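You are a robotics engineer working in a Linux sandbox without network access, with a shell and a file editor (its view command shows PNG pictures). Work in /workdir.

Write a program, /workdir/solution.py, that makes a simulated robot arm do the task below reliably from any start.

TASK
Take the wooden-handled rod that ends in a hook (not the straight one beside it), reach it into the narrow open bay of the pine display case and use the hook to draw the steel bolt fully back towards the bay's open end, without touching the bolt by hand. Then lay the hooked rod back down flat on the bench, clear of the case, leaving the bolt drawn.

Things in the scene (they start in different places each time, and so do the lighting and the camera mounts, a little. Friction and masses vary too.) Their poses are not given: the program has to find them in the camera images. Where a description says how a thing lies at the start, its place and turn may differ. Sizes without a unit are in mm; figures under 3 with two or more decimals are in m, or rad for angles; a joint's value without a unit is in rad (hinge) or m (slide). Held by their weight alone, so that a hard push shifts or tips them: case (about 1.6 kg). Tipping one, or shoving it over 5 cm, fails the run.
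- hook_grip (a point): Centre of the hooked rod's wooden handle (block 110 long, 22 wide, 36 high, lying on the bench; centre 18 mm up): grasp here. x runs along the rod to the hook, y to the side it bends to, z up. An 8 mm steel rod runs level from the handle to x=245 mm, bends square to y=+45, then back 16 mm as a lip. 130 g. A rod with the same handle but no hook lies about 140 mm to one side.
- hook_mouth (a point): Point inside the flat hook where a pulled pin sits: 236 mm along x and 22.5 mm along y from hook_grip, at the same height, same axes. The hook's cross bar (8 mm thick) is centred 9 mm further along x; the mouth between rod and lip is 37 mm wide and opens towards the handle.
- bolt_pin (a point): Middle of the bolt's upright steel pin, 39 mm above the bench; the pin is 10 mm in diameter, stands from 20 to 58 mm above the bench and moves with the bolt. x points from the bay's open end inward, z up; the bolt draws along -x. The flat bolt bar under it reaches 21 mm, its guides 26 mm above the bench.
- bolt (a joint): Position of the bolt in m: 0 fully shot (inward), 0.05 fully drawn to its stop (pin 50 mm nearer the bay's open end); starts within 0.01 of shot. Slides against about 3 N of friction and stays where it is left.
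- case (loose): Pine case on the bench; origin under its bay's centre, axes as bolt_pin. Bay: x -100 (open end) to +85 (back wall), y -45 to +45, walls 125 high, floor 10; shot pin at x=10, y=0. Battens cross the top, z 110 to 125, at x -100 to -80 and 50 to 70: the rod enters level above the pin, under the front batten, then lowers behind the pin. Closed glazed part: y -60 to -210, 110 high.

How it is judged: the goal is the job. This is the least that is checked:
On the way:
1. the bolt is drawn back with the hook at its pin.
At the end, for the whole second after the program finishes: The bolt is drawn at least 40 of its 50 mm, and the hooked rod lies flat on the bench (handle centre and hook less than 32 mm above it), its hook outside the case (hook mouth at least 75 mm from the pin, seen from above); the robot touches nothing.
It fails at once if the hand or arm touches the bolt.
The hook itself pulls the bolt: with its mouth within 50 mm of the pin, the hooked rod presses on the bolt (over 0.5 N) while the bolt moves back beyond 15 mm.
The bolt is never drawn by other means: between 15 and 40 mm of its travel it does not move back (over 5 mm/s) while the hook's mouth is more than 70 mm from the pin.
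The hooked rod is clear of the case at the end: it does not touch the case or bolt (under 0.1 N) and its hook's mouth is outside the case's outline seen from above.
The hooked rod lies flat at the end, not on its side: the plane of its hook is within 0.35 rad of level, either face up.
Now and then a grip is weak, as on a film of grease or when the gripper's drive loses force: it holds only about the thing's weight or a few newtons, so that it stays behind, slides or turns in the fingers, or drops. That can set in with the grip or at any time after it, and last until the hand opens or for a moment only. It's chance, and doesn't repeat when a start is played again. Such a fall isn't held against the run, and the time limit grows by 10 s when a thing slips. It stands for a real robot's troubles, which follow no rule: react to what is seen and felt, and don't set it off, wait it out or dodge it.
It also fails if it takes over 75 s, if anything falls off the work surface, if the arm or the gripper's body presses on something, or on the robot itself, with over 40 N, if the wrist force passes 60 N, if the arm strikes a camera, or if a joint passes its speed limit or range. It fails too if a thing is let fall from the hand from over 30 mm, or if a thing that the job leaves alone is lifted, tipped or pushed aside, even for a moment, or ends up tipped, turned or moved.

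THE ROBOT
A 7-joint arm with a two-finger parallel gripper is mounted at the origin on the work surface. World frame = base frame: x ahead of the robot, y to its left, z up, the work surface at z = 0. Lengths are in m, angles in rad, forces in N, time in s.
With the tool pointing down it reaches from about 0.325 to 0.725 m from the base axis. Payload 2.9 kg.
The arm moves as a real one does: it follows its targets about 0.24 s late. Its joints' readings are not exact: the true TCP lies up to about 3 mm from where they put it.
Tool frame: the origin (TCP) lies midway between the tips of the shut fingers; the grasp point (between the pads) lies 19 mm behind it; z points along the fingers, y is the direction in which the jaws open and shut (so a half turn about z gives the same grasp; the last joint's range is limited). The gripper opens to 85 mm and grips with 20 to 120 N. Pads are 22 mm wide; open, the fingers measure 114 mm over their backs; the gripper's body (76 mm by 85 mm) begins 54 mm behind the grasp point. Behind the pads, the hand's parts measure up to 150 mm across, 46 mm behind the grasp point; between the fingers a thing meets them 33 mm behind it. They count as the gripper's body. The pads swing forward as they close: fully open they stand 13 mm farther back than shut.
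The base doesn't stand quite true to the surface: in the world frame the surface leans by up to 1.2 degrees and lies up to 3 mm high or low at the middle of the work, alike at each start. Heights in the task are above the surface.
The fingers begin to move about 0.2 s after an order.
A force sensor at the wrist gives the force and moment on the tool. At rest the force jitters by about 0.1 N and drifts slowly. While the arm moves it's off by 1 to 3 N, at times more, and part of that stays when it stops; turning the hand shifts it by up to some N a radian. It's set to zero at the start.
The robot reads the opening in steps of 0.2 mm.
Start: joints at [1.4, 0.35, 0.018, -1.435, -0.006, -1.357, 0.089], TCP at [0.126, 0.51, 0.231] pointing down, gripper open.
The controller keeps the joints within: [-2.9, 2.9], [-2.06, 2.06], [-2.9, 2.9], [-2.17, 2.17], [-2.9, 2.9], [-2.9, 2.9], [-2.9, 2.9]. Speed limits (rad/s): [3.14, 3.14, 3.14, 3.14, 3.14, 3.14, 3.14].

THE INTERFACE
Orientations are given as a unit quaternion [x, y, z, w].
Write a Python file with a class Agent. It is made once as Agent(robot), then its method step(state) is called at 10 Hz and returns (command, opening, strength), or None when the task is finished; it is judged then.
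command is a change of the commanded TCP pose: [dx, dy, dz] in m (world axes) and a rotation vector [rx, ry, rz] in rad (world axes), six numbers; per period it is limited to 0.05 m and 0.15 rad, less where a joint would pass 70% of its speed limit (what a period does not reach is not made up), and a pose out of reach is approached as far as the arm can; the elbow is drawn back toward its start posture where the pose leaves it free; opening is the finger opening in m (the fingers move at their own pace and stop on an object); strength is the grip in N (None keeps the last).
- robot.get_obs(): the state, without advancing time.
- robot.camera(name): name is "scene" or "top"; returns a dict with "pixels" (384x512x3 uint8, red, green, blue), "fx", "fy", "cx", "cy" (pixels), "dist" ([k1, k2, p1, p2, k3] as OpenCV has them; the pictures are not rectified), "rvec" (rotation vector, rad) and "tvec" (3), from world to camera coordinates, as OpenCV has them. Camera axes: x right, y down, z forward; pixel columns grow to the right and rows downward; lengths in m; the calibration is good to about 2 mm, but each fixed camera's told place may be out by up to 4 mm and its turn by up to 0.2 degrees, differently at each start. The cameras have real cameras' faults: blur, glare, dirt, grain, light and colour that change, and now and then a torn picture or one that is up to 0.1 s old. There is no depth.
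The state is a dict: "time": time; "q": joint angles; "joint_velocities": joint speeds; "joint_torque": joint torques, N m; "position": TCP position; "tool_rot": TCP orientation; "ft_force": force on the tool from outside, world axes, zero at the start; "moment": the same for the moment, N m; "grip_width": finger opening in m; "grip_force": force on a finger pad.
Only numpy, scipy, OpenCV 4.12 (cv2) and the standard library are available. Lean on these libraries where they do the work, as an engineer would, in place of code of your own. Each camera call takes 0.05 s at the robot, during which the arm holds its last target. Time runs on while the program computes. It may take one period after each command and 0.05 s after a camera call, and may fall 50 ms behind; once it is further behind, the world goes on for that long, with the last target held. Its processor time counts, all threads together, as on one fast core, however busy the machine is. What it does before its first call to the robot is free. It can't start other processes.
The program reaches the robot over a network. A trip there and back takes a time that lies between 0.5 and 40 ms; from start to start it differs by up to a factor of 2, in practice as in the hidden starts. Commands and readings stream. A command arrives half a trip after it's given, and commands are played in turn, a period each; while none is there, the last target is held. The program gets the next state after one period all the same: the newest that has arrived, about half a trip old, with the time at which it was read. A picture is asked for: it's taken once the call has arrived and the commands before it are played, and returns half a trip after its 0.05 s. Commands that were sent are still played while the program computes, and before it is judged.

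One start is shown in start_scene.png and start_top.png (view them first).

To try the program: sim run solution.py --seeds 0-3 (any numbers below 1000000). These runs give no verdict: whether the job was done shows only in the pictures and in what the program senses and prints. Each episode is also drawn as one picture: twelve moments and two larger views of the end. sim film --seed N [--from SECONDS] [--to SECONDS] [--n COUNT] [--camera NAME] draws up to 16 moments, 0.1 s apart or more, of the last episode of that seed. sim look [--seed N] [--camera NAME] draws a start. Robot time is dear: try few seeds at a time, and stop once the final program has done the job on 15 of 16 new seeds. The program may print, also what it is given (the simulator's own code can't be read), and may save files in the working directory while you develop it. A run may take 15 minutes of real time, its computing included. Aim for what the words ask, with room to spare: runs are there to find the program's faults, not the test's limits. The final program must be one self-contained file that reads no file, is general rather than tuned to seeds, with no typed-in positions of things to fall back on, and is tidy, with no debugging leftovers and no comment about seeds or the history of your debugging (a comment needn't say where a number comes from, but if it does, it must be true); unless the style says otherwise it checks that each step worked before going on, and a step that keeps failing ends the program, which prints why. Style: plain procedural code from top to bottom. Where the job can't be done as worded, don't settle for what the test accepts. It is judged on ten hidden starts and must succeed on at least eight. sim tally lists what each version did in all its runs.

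View /workdir/start_scene.png

View /workdir/start_top.png

```bash
cd /workdir; ls -la; sim --help; nproc; python3 -V
```

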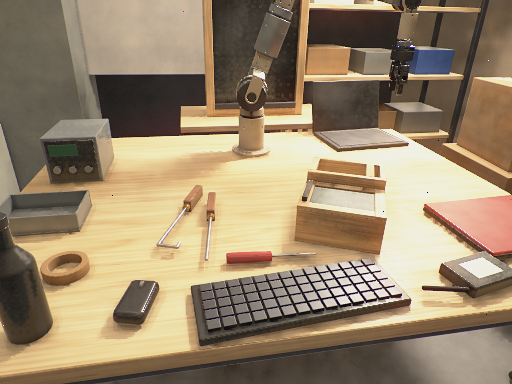

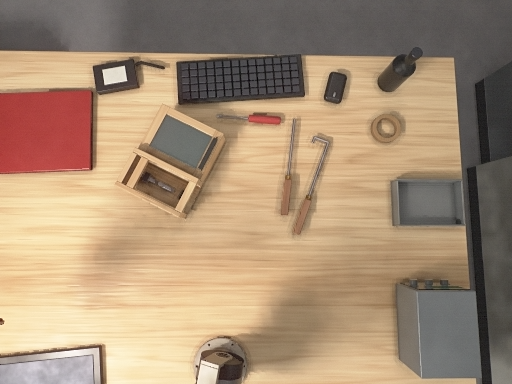

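```text
total 532
drwxr-xr-x  3 agent agent   4096 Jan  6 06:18 .
drwxr-xr-x 23 root  root    4096 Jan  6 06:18 ..
drwxr-xr-x  2 agent agent   4096 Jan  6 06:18 pics
-rw-r--r--  1 agent agent 274159 Jan  1  1970 start_scene.png
-rw-r--r--  1 agent agent 255180 Jan  1  1970 start_top.png
usage: sim [-h] {run,look,film,tally} ...

positional arguments:
  {run,look,film,tally}

options:
  -h, --help            show this help message and exit
4
Python 3.13.15
```

```bash
cd /workdir; sim run --help; sim look --help; sim film --help; sim tally; ls pics; sim look --seed 1; python3 -c "import matplotlib" ; pip list 2>/dev/null
```

```text
usage: sim run [-h] [--seeds SEEDS] [--film] program

positional arguments:
  program

options:
  -h, --help     show this help message and exit
  --seeds SEEDS
  --film
usage: sim look [-h] [--seed SEED] [--camera CAMERA]

options:
  -h, --help       show this help message and exit
  --seed SEED
  --camera CAMERA
usage: sim film [-h] [--seed SEED] [--from START] [--to STOP] [--n N]
                [--camera CAMERA]

options:
  -h, --help       show this help message and exit
  --seed SEED
  --from START
  --to STOP
  --n N
  --camera CAMERA
no runs yet
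picture: /workdir/pics/look_1.png
Traceback (most recent call last):
  File "<string>", line 1, in <module>
    import matplotlib
ModuleNotFoundError: No module named 'matplotlib'
```

```bash
cd /workdir; mkdir -p cap; cat > capture.py <<'E'
import pickle, os, glob, numpy as np
class Agent:
    def __init__(s, robot): s.r=robot
    def step(s, st):
        d={'st':st,'top':[s.r.camera('top') for i in range(5)],'scene':[s.r.camera('scene') for i in range(5)]}
        n=len(glob.glob('/workdir/cap/*.pkl'))
        import hashlib
        h=hashlib.md5(np.asarray(d['top'][0]['tvec']).tobytes()).hexdigest()[:6]
        pickle.dump(d,open(f'cap/{h}.pkl','wb'))
        print(h,st)
        for k in ('top','scene'): print({a:b for a,b in d[k][0].items() if a!='pixels'})
        return None
E
time sim run capture.py --seeds 0-3; ls cap pics
```

View /workdir/pics/look_1.png

```text
seed 0: ran (2.2 s)
  peaks (forces smoothed over 0.04 s; joint_speed as a share of its limit): {'wrist_N': 0.23, 'joint_speed': 0.0}
  printed:
    568a98 {'time': 0.0, 'q': array([ 1.3956729 ,  0.34980537,  0.02222138, -1.44129876, -0.00644806,
           -1.35582668,  0.09075617]), 'joint_velocities': array([-0.00935969, -0.00245228, -0.0062883 , -0.00087486, -0.00034179,
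            0.00478368,  0.00068682]), 'joint_torque': array([ 3.88896085e-01, -3.51990567e+01, -9.41555501e-01,  1.22954388e+01,
           -2.00904471e+00, -4.39115460e-02,  1.01564656e-02]), 'position': array([0.12559045, 0.50780181, 0.22856477]), 'tool_rot': array([ 0.78776778,  0.61596639, -0.00236666,  0.00131649]), 'ft_force': array([0., 0., 0.]), 'moment': array([-0.00140651, -0.00090978, -0.00211562]), 'grip_force': 0.0, 'grip_width': 0.08537399999999999}
    {'fx': 394.696, 'fy': 394.696, 'cx': 253.036, 'cy': 173.66, 'dist': array([0., 0., 0., 0., 0.]), 'rvec': array([ 2.13772222, -2.14981559,  0.16939531]), 'tvec': array([-0.08187884,  0.54755204,  1.11418146])}
    {'fx': 368.5973333333333, 'fy': 368.70933333333335, 'cx': 257.532, 'cy': 191.94266666666667, 'dist': array([0., 0., 0., 0., 0.]), 'rvec': array([ 1.68610329,  1.38239288, -0.81217989]), 'tvec': array([-0.03818205, -0.21437828,  1.46511073])}
seed 1: ran (2.15 s)
  peaks (forces smoothed over 0.04 s; joint_speed as a share of its limit): {'wrist_N': 0.23, 'joint_speed': 0.0}
  printed:
    3008c3 {'time': 0.0, 'q': array([ 1.3956767 ,  0.34980885,  0.02221608, -1.44130254, -0.00644698,
           -1.35581662,  0.09074865]), 'joint_velocities': array([-0.00883246, -0.00111331,  0.00059039,  0.00224419,  0.00011079,
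            0.00204696,  0.00171975]), 'joint_torque': array([ 3.90378021e-01, -3.51880297e+01, -9.36254415e-01,  1.23085652e+01,
           -1.99922199e+00, -3.96764009e-02,  9.98381229e-03]), 'position': array([0.1255909 , 0.50780301, 0.22856164]), 'tool_rot': array([ 0.7877659 ,  0.6159688 , -0.00236542,  0.00131579]), 'ft_force': array([0., 0., 0.]), 'moment': array([ 0.00208771, -0.00477659,  0.0014132 ]), 'grip_force': 0.0, 'grip_width': 0.08537399999999999}
    {'fx': 394.696, 'fy': 394.696, 'cx': 253.036, 'cy': 173.66, 'dist': array([0., 0., 0., 0., 0.]), 'rvec': array([ 2.11585138, -2.15877029,  0.174674  ]), 'tvec': array([-0.06158239,  0.54667837,  1.13410581])}
    {'fx': 368.5973333333333, 'fy': 368.70933333333335, 'cx': 257.532, 'cy': 191.94266666666667, 'dist': array([0., 0., 0., 0., 0.]), 'rvec': array([ 1.67563169,  1.3316936 , -0.80861053]), 'tvec': array([-0.0646132 , -0.19960301,  1.46004722])}
seed 2: ran (2.1 s)
  peaks (forces smoothed over 0.04 s; joint_speed as a share of its limit): {'wrist_N': 0.23, 'joint_speed': 0.0}
  printed:
    26ea41 {'time': 0.0, 'q': array([ 1.39568182,  0.34980898,  0.02221852, -1.44129911, -0.00645112,
           -1.35581357,  0.09075119]), 'joint_velocities': array([-0.00350676,  0.0003252 , -0.00114169, -0.00350332, -0.00033429,
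            0.00020731,  0.00060526]), 'joint_torque': array([ 3.88697154e-01, -3.51981512e+01, -9.52735156e-01,  1.22953185e+01,
           -2.00602374e+00, -4.31631584e-02, -1.77099105e-03]), 'position': array([0.12558879, 0.50780623, 0.22856298]), 'tool_rot': array([ 0.78776413,  0.61597108, -0.002362  ,  0.00131479]), 'ft_force': array([0., 0., 0.]), 'moment': array([ 0.00052578,  0.00274305, -0.00149397]), 'grip_force': 0.0, 'grip_width': 0.08537399999999999}
    {'fx': 394.696, 'fy': 394.696, 'cx': 253.036, 'cy': 173.66, 'dist': array([0., 0., 0., 0., 0.]), 'rvec': array([ 2.17083922, -2.13488855,  0.19955654]), 'tvec': array([-0.09271973,  0.54765032,  1.13701504])}
    {'fx': 368.5973333333333, 'fy': 368.70933333333335, 'cx': 257.532, 'cy': 191.94266666666667, 'dist': array([0., 0., 0., 0., 0.]), 'rvec': array([ 1.69093493,  1.3779632 , -0.84840314]), 'tvec': array([-0.01838844, -0.22107367,  1.47846584])}
seed 3: ran (2.16 s)
  peaks (forces smoothed over 0.04 s; joint_speed as a share of its limit): {'wrist_N': 0.23, 'joint_speed': 0.0}
  printed:
    71ed3b {'time': 0.0, 'q': array([ 1.39567813,  0.3498083 ,  0.02221472, -1.44129954, -0.00644187,
           -1.35581862,  0.09075238]), 'joint_velocities': array([-0.00538873,  0.00103678, -0.00401386, -0.00266387, -0.00208105,
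           -0.00288349,  0.00013508]), 'joint_torque': array([ 3.99892445e-01, -3.51934423e+01, -9.46978074e-01,  1.22852481e+01,
           -2.00631042e+00, -3.67628040e-02,  1.22851968e-02]), 'position': array([0.12558935, 0.50780368, 0.22856284]), 'tool_rot': array([ 0.78776734,  0.61596695, -0.00236641,  0.00131362]), 'ft_force': array([0., 0., 0.]), 'moment': array([-0.00138946, -0.00193161, -0.00295376]), 'grip_force': 0.0, 'grip_width': 0.08537399999999999}
    {'fx': 394.696, 'fy': 394.696, 'cx': 253.036, 'cy': 173.66, 'dist': array([0., 0., 0., 0., 0.]), 'rvec': array([ 2.17663372, -2.12726126,  0.12874535]), 'tvec': array([-0.06967012,  0.52726244,  1.1550516 ])}
    {'fx': 368.5973333333333, 'fy': 368.70933333333335, 'cx': 257.532, 'cy': 191.94266666666667, 'dist': array([0., 0., 0., 0., 0.]), 'rvec': array([ 1.68878055,  1.37280819, -0.82523623]), 'tvec': array([-0.02787551, -0.22337508,  1.47964705])}
4 run
cap:
26ea41.pkl
3008c3.pkl
568a98.pkl
71ed3b.pkl

pics:
look_1.png

real	0m19.938s
user	0m0.054s
sys	0m0.008s
```

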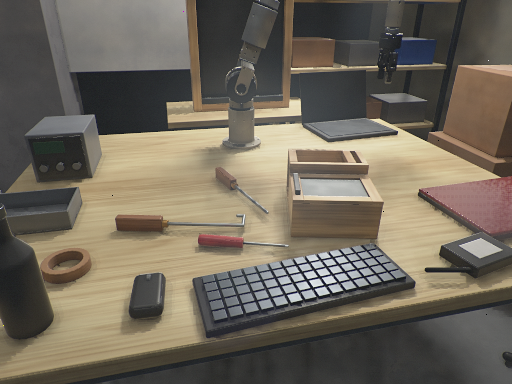

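```bash
cd /workdir; sed -i '/print({a/d; s/print(h,st)/print(h)/' capture.py; sim run capture.py --seeds 4-15 | grep -v -e peaks -e printed > cap/log; cat cap/log | paste - - ; cat > mv.py <<'E'
import os,re
m={0:'568a98',1:'3008c3',2:'26ea41',3:'71ed3b'}
t=open('cap/log').read()
for s,h in re.findall(r'seed (\d+):.*\n\s+(\w{6})',t): m[int(s)]=h
for s,h in m.items(): os.rename(f'cap/{h}.pkl',f'cap/s{s}.pkl')
E
python3 mv.py; cat > mont.py <<'E'
import pickle,cv2,numpy as np
for cam in('top','scene'):
  ims=[]
  for s in range(16):
    d=pickle.load(open(f'cap/s{s}.pkl','rb'))
    im=np.median([c['pixels'] for c in d[cam]],0).astype(np.uint8)[:,:,::-1]
    im=im[40:300,70:420] if cam=='top' else im[100:360,70:420]
    im=im.copy();cv2.putText(im,str(s),(5,20),0,.7,(255,0,0),2);ims.append(im)
  cv2.imwrite(f'pics/m_{cam}.png',np.vstack([np.hstack(ims[i*4:i*4+4]) for i in range(4)]))
E
python3 mont.py
```

View /workdir/pics/m_top.png

View /workdir/pics/m_scene.png

```text
seed 4: ran (2.08 s)	    69e833
seed 5: ran (2.2 s)	    8e1156
seed 6: ran (2.27 s, 0.07 s of it while the program computed)	    c75acc
seed 7: ran (2.08 s)	    35cf1d
seed 8: ran (2.2 s)	    aba075
seed 9: ran (2.16 s)	    7af297
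seed 10: ran (2.08 s)	    760b14
seed 11: ran (2.2 s)	    a43a52
seed 12: ran (2.2 s)	    0803b5
seed 13: ran (2.17 s)	    665ac3
seed 14: ran (2.2 s)	    5c2cfe
seed 15: ran (2.04 s)	    b1895f
12 run
```

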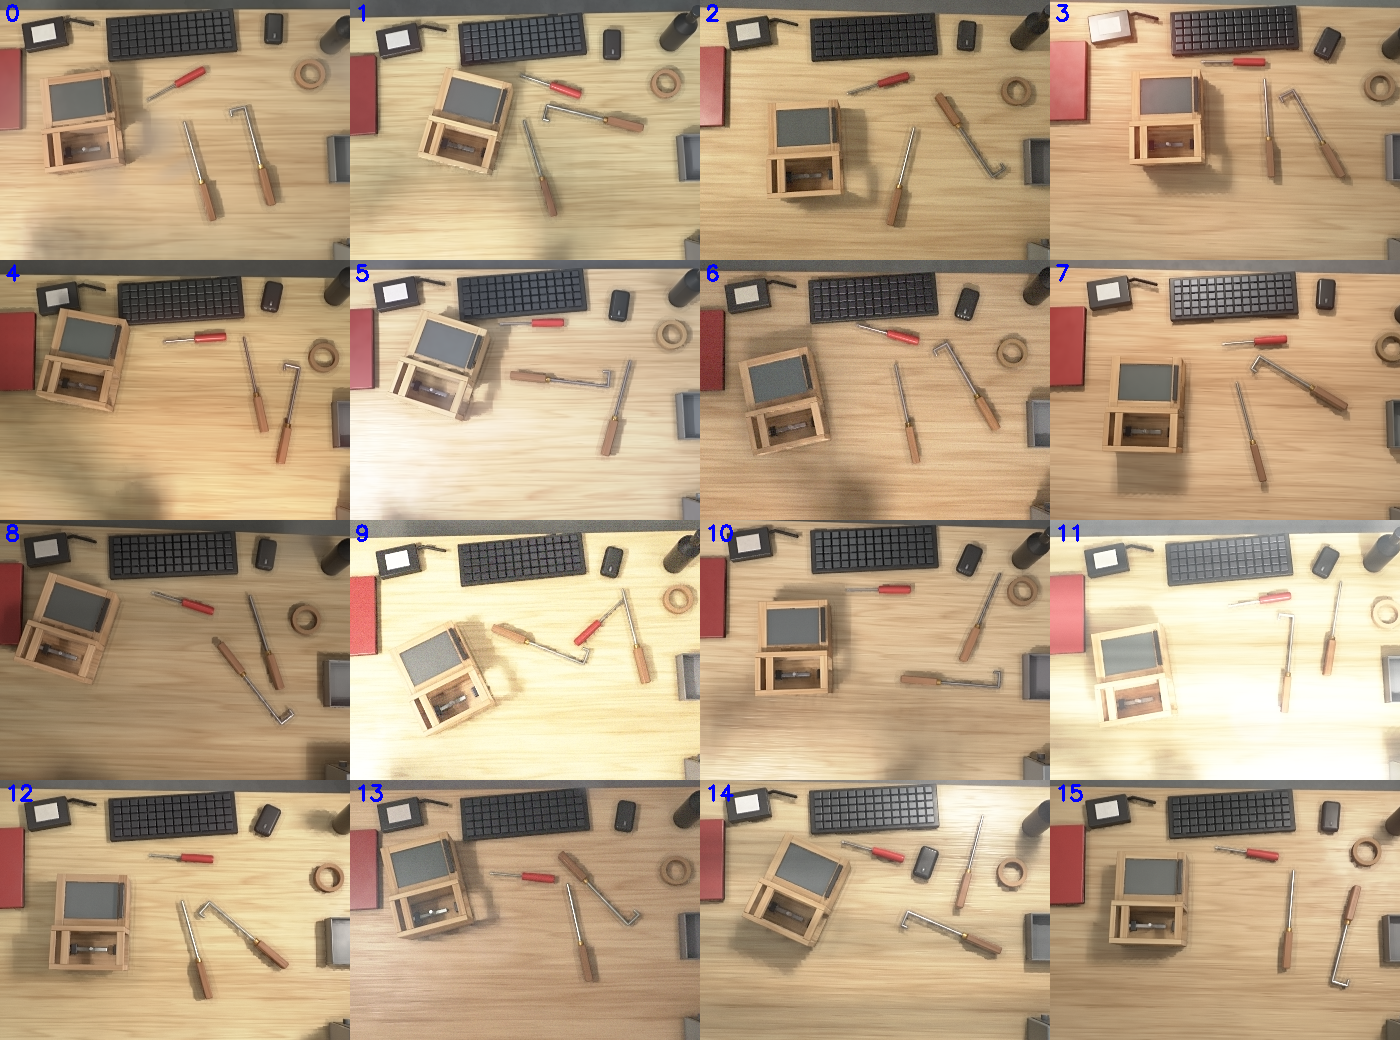

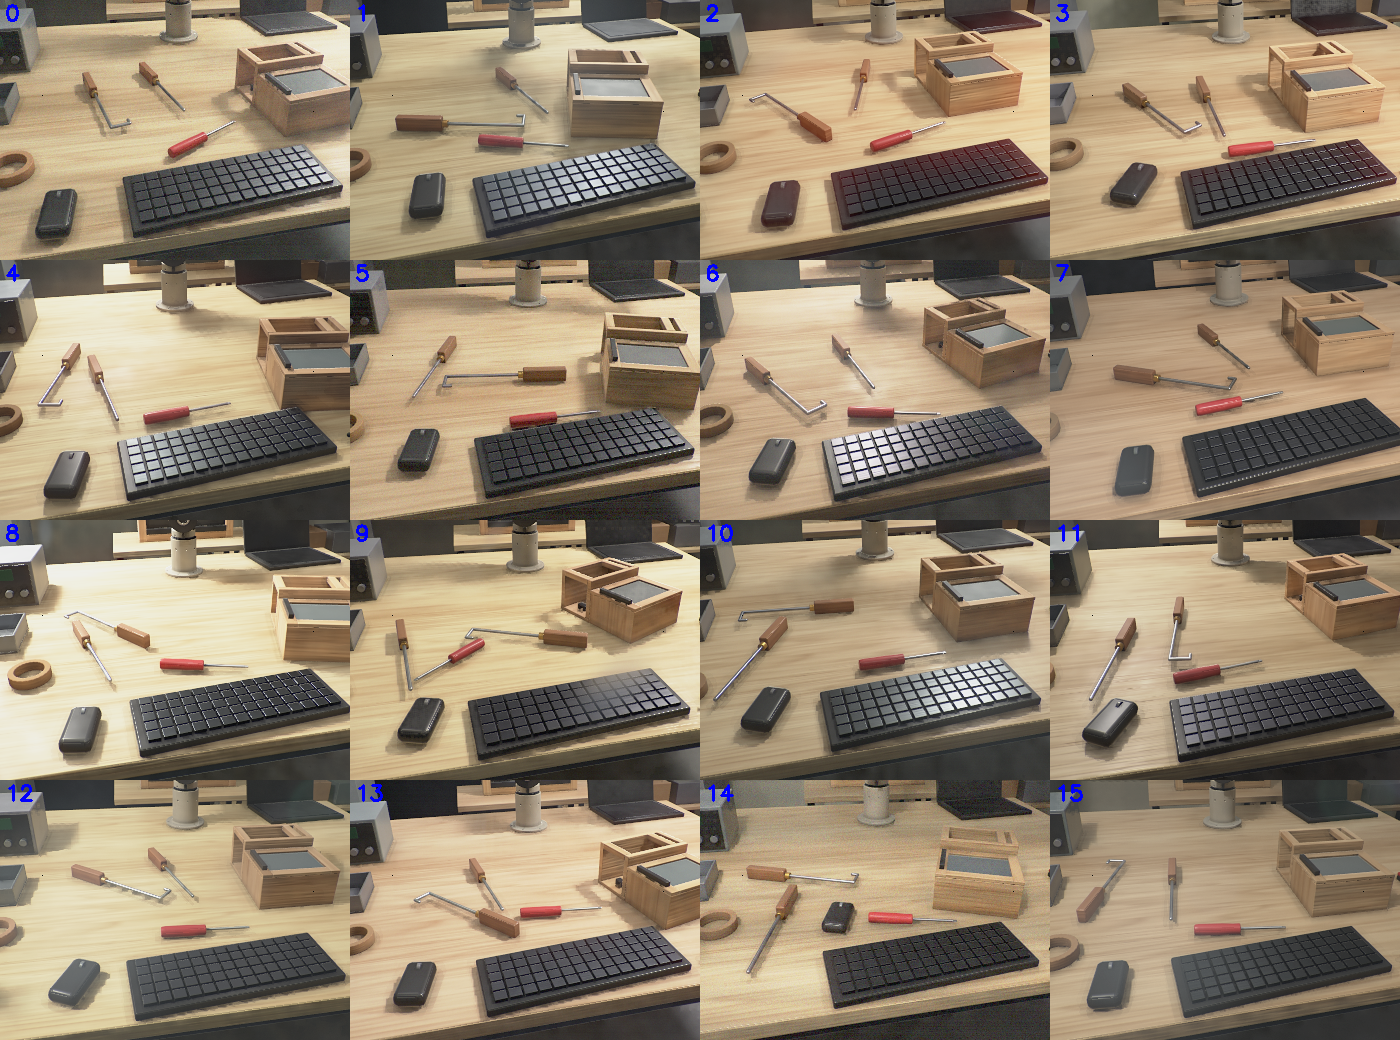

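```bash
cd /workdir; cat > zoom.py <<'E'
import pickle,cv2,numpy as np
def L(s,cam):
    d=pickle.load(open(f'cap/s{s}.pkl','rb'))
    return np.median([c['pixels'] for c in d[cam]],0).astype(np.uint8)[:,:,::-1]
def Z(im,x,y,w=130,h=130,k=5): return cv2.resize(im[y:y+h,x:x+w],None,fx=k,fy=k,interpolation=cv2.INTER_CUBIC)
cv2.imwrite('pics/z.png',np.vstack([np.hstack([Z(L(12,'top'),95,115),Z(L(9,'top'),100,130)]),np.hstack([Z(L(9,'scene'),275,110),Z(L(12,'top'),240,140)])]))
E
python3 zoom.py
```

View /workdir/pics/z.png

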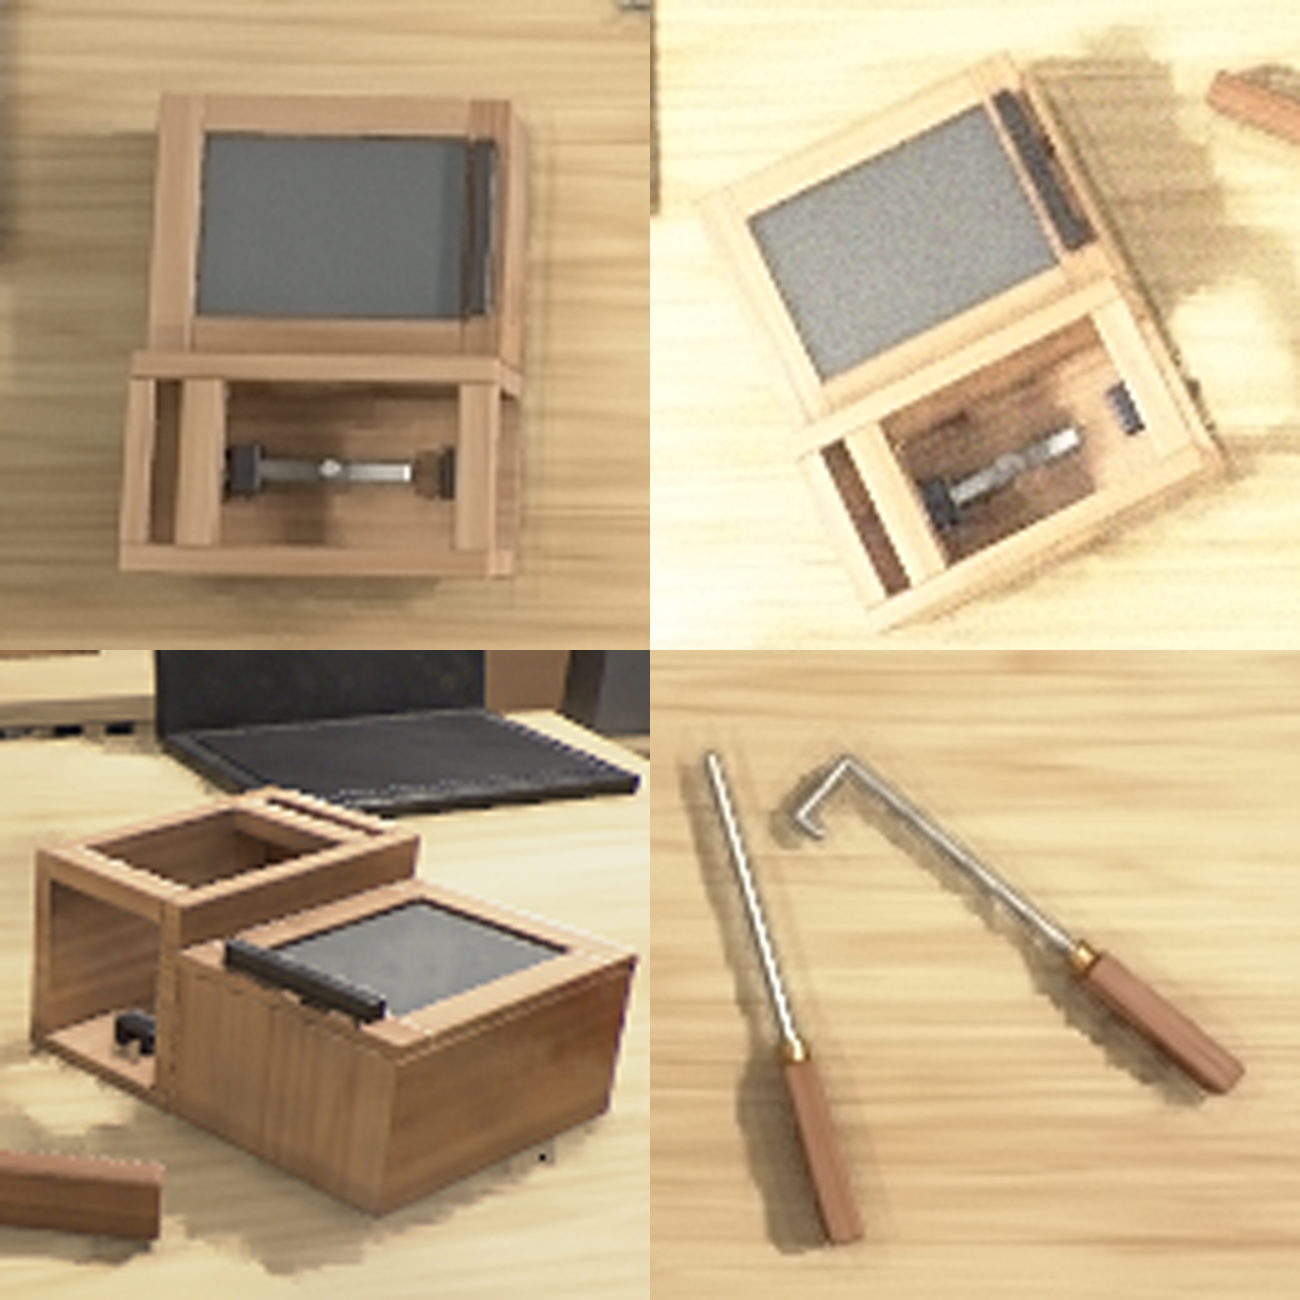

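```bash
cd /workdir; cat > feat.py <<'E'
import pickle,cv2,numpy as np
from scipy.spatial.transform import Rotation as R
for cam in('top','scene'):
  rows=[]
  for s in (0,7,9,11,13) if cam=='top' else (1,7,8,10,14):
    d=pickle.load(open(f'cap/s{s}.pkl','rb'))
    c=d[cam][0];print(cam,-R.from_rotvec(c['rvec']).inv().apply(c['tvec']))
    im=np.median([c['pixels'] for c in d[cam][:3]],0).astype(np.float32)
    im=im[40:280,70:420] if cam=='top' else im[100:300,70:420]
    l=np.log(im+10)
    b=l[...,2]-(l[...,0]+l[...,1])/2; r=l[...,0]-l[...,1]
    r2=r+0.3*b
    f=lambda a,k:cv2.cvtColor(np.clip(128+(a-np.median(a))*k,0,255).astype(np.uint8),8)
    rows.append(np.hstack([im[...,::-1].astype(np.uint8),f(b,350),f(r,600),f(r2,700)]))
  cv2.imwrite(f'pics/f_{cam}.png',np.vstack(rows))
E
python3 feat.py
```

View /workdir/pics/f_top.png

View /workdir/pics/f_scene.png

```text
top [ 0.37060735 -0.07928117  1.18502421]
top [ 0.3527798  -0.07782102  1.1908881 ]
top [ 0.36322388 -0.0705673   1.21124684]
top [ 0.36208189 -0.07684489  1.21727249]
top [ 0.38841722 -0.07231347  1.21293477]
scene [ 1.36951731 -0.26439604  0.47986581]
scene [ 1.36239491 -0.26123347  0.47842879]
scene [ 1.39976608 -0.24438039  0.47873569]
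scene [ 1.37044196 -0.23926109  0.50093861]
scene [ 1.38667193 -0.25422143  0.49696421]
```

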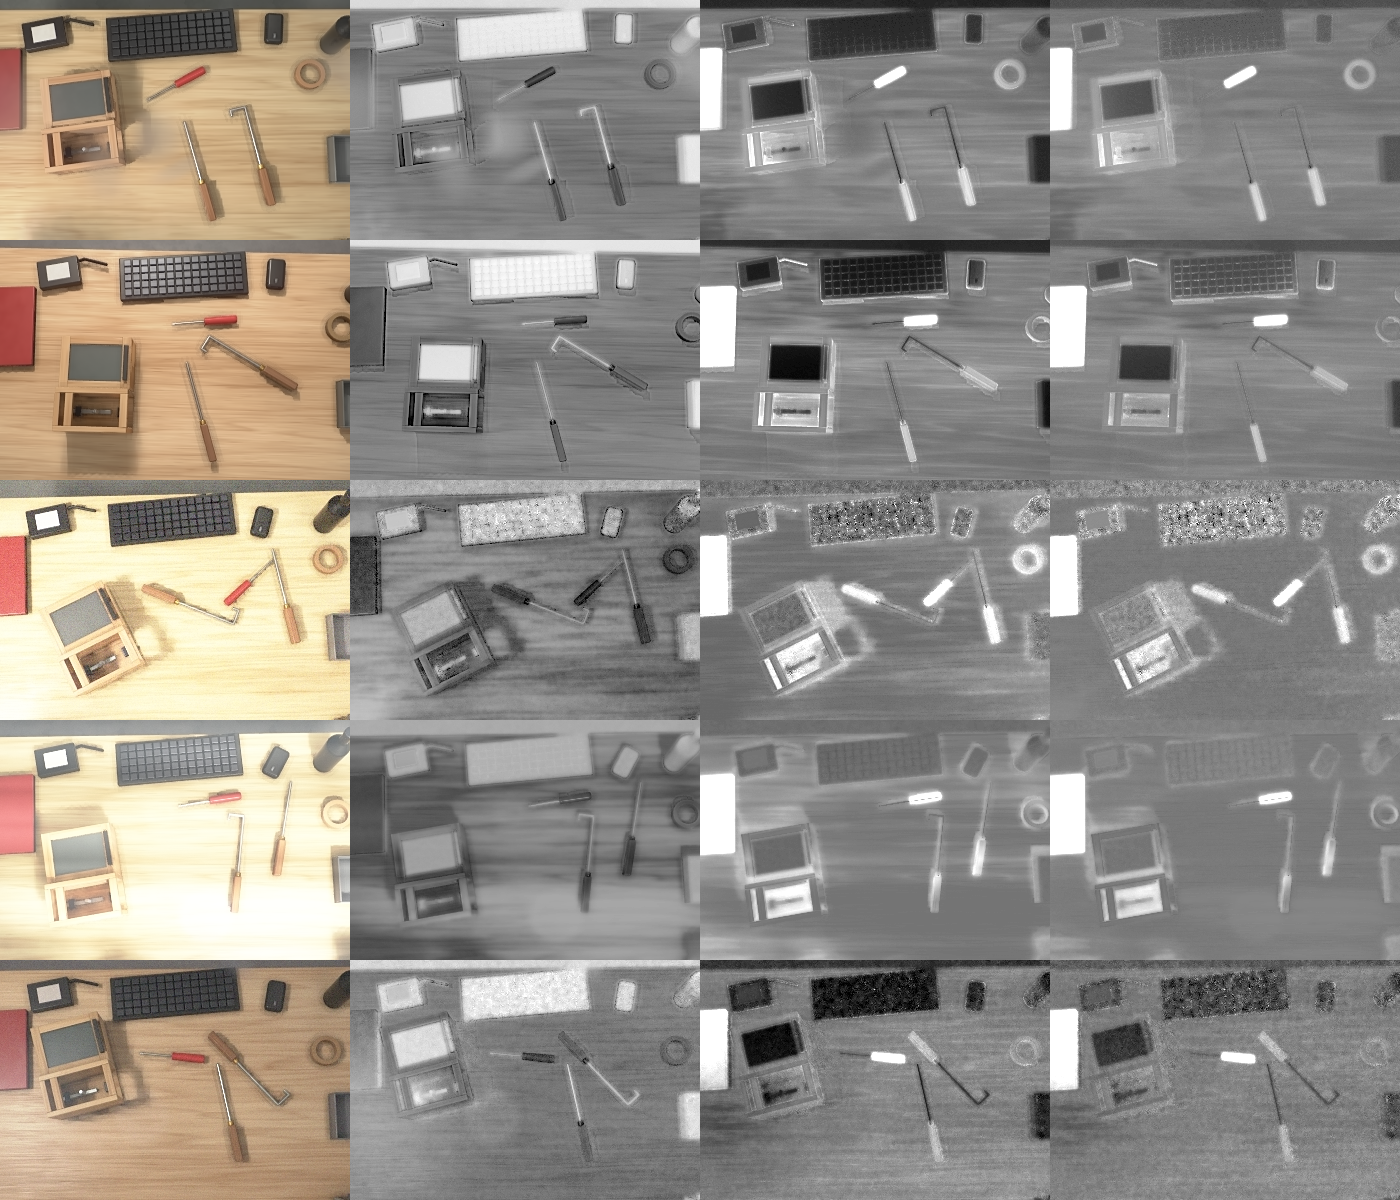

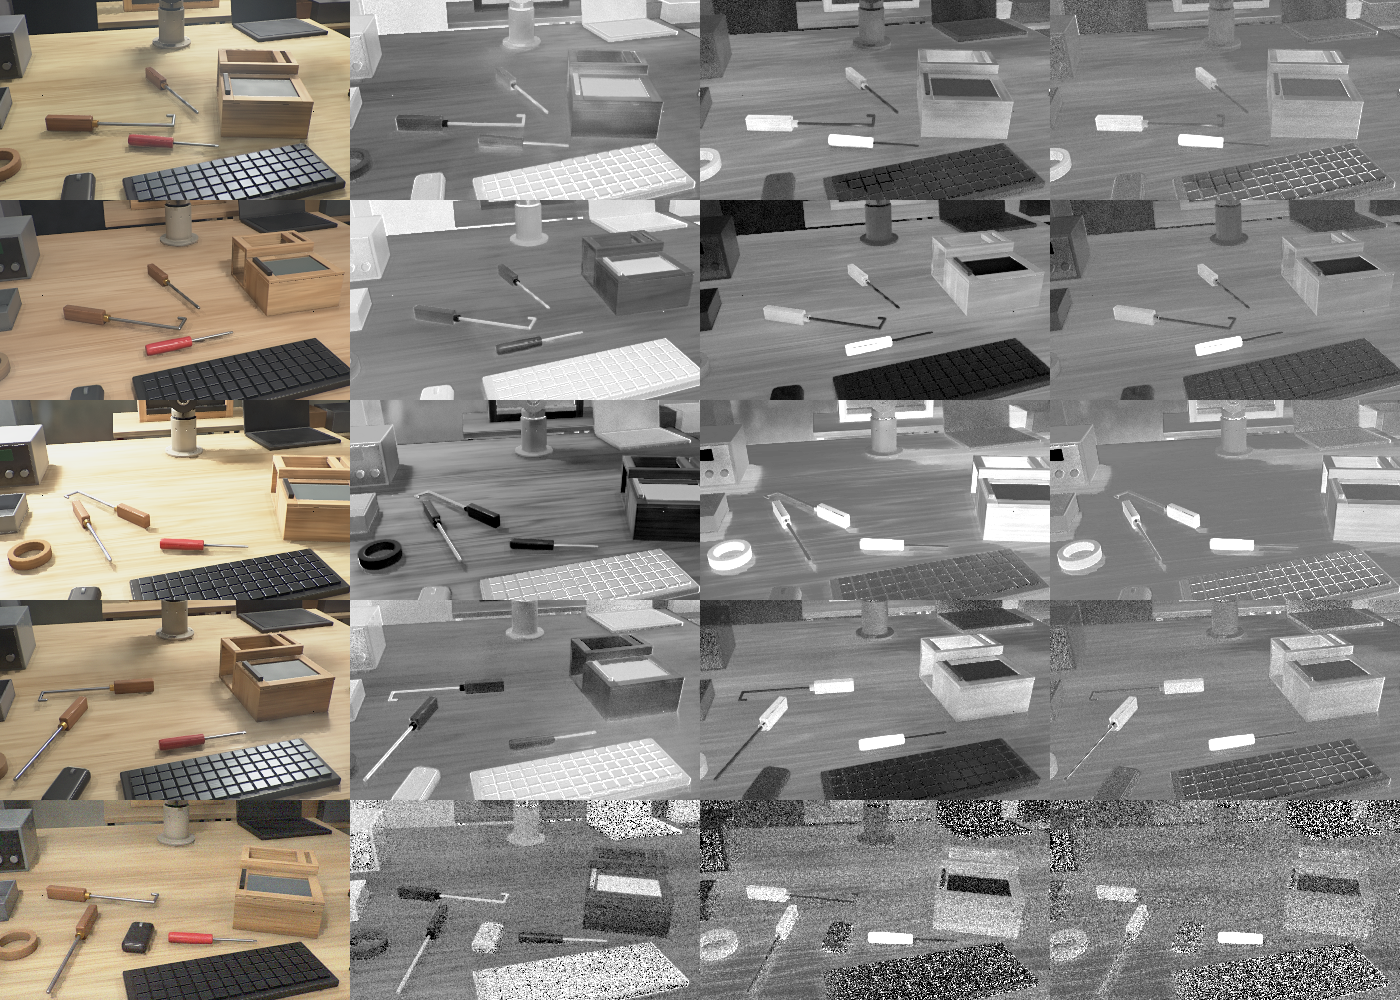

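```bash
cd /workdir; cat > rect.py <<'E'
import pickle,cv2,numpy as np
d=pickle.load(open('cap/s12.pkl','rb'));c=d['top'][0]
X,Y=np.meshgrid(np.arange(1,-.1,-.00125),np.arange(.7,-.7,-.00125),indexing='ij')
K=np.array([[c['fx'],0,c['cx']],[0,c['fy'],c['cy']],[0,0,1]])
uv=cv2.projectPoints(np.stack([X,Y,0*X],-1).reshape(-1,3),c['rvec'],c['tvec'],K,None)[0].reshape(*X.shape,2).astype('f4')
im=cv2.remap(c['pixels'][...,::-1].copy(),uv,None,1)
for i in range(11): cv2.line(im,(0,i*80),(2000,i*80),(255,0,0));cv2.putText(im,'%.1f'%(1-i*.1),(0,i*80+12),0,.5,(255,255,0))
for i in range(14): cv2.line(im,(i*80,0),(i*80,2000),(255,0,0));cv2.putText(im,'%.1f'%(.7-i*.1),(i*80,30),0,.5,(255,255,0))
cv2.imwrite('pics/z.png',im)
E
python3 rect.py
```

View /workdir/pics/z.png

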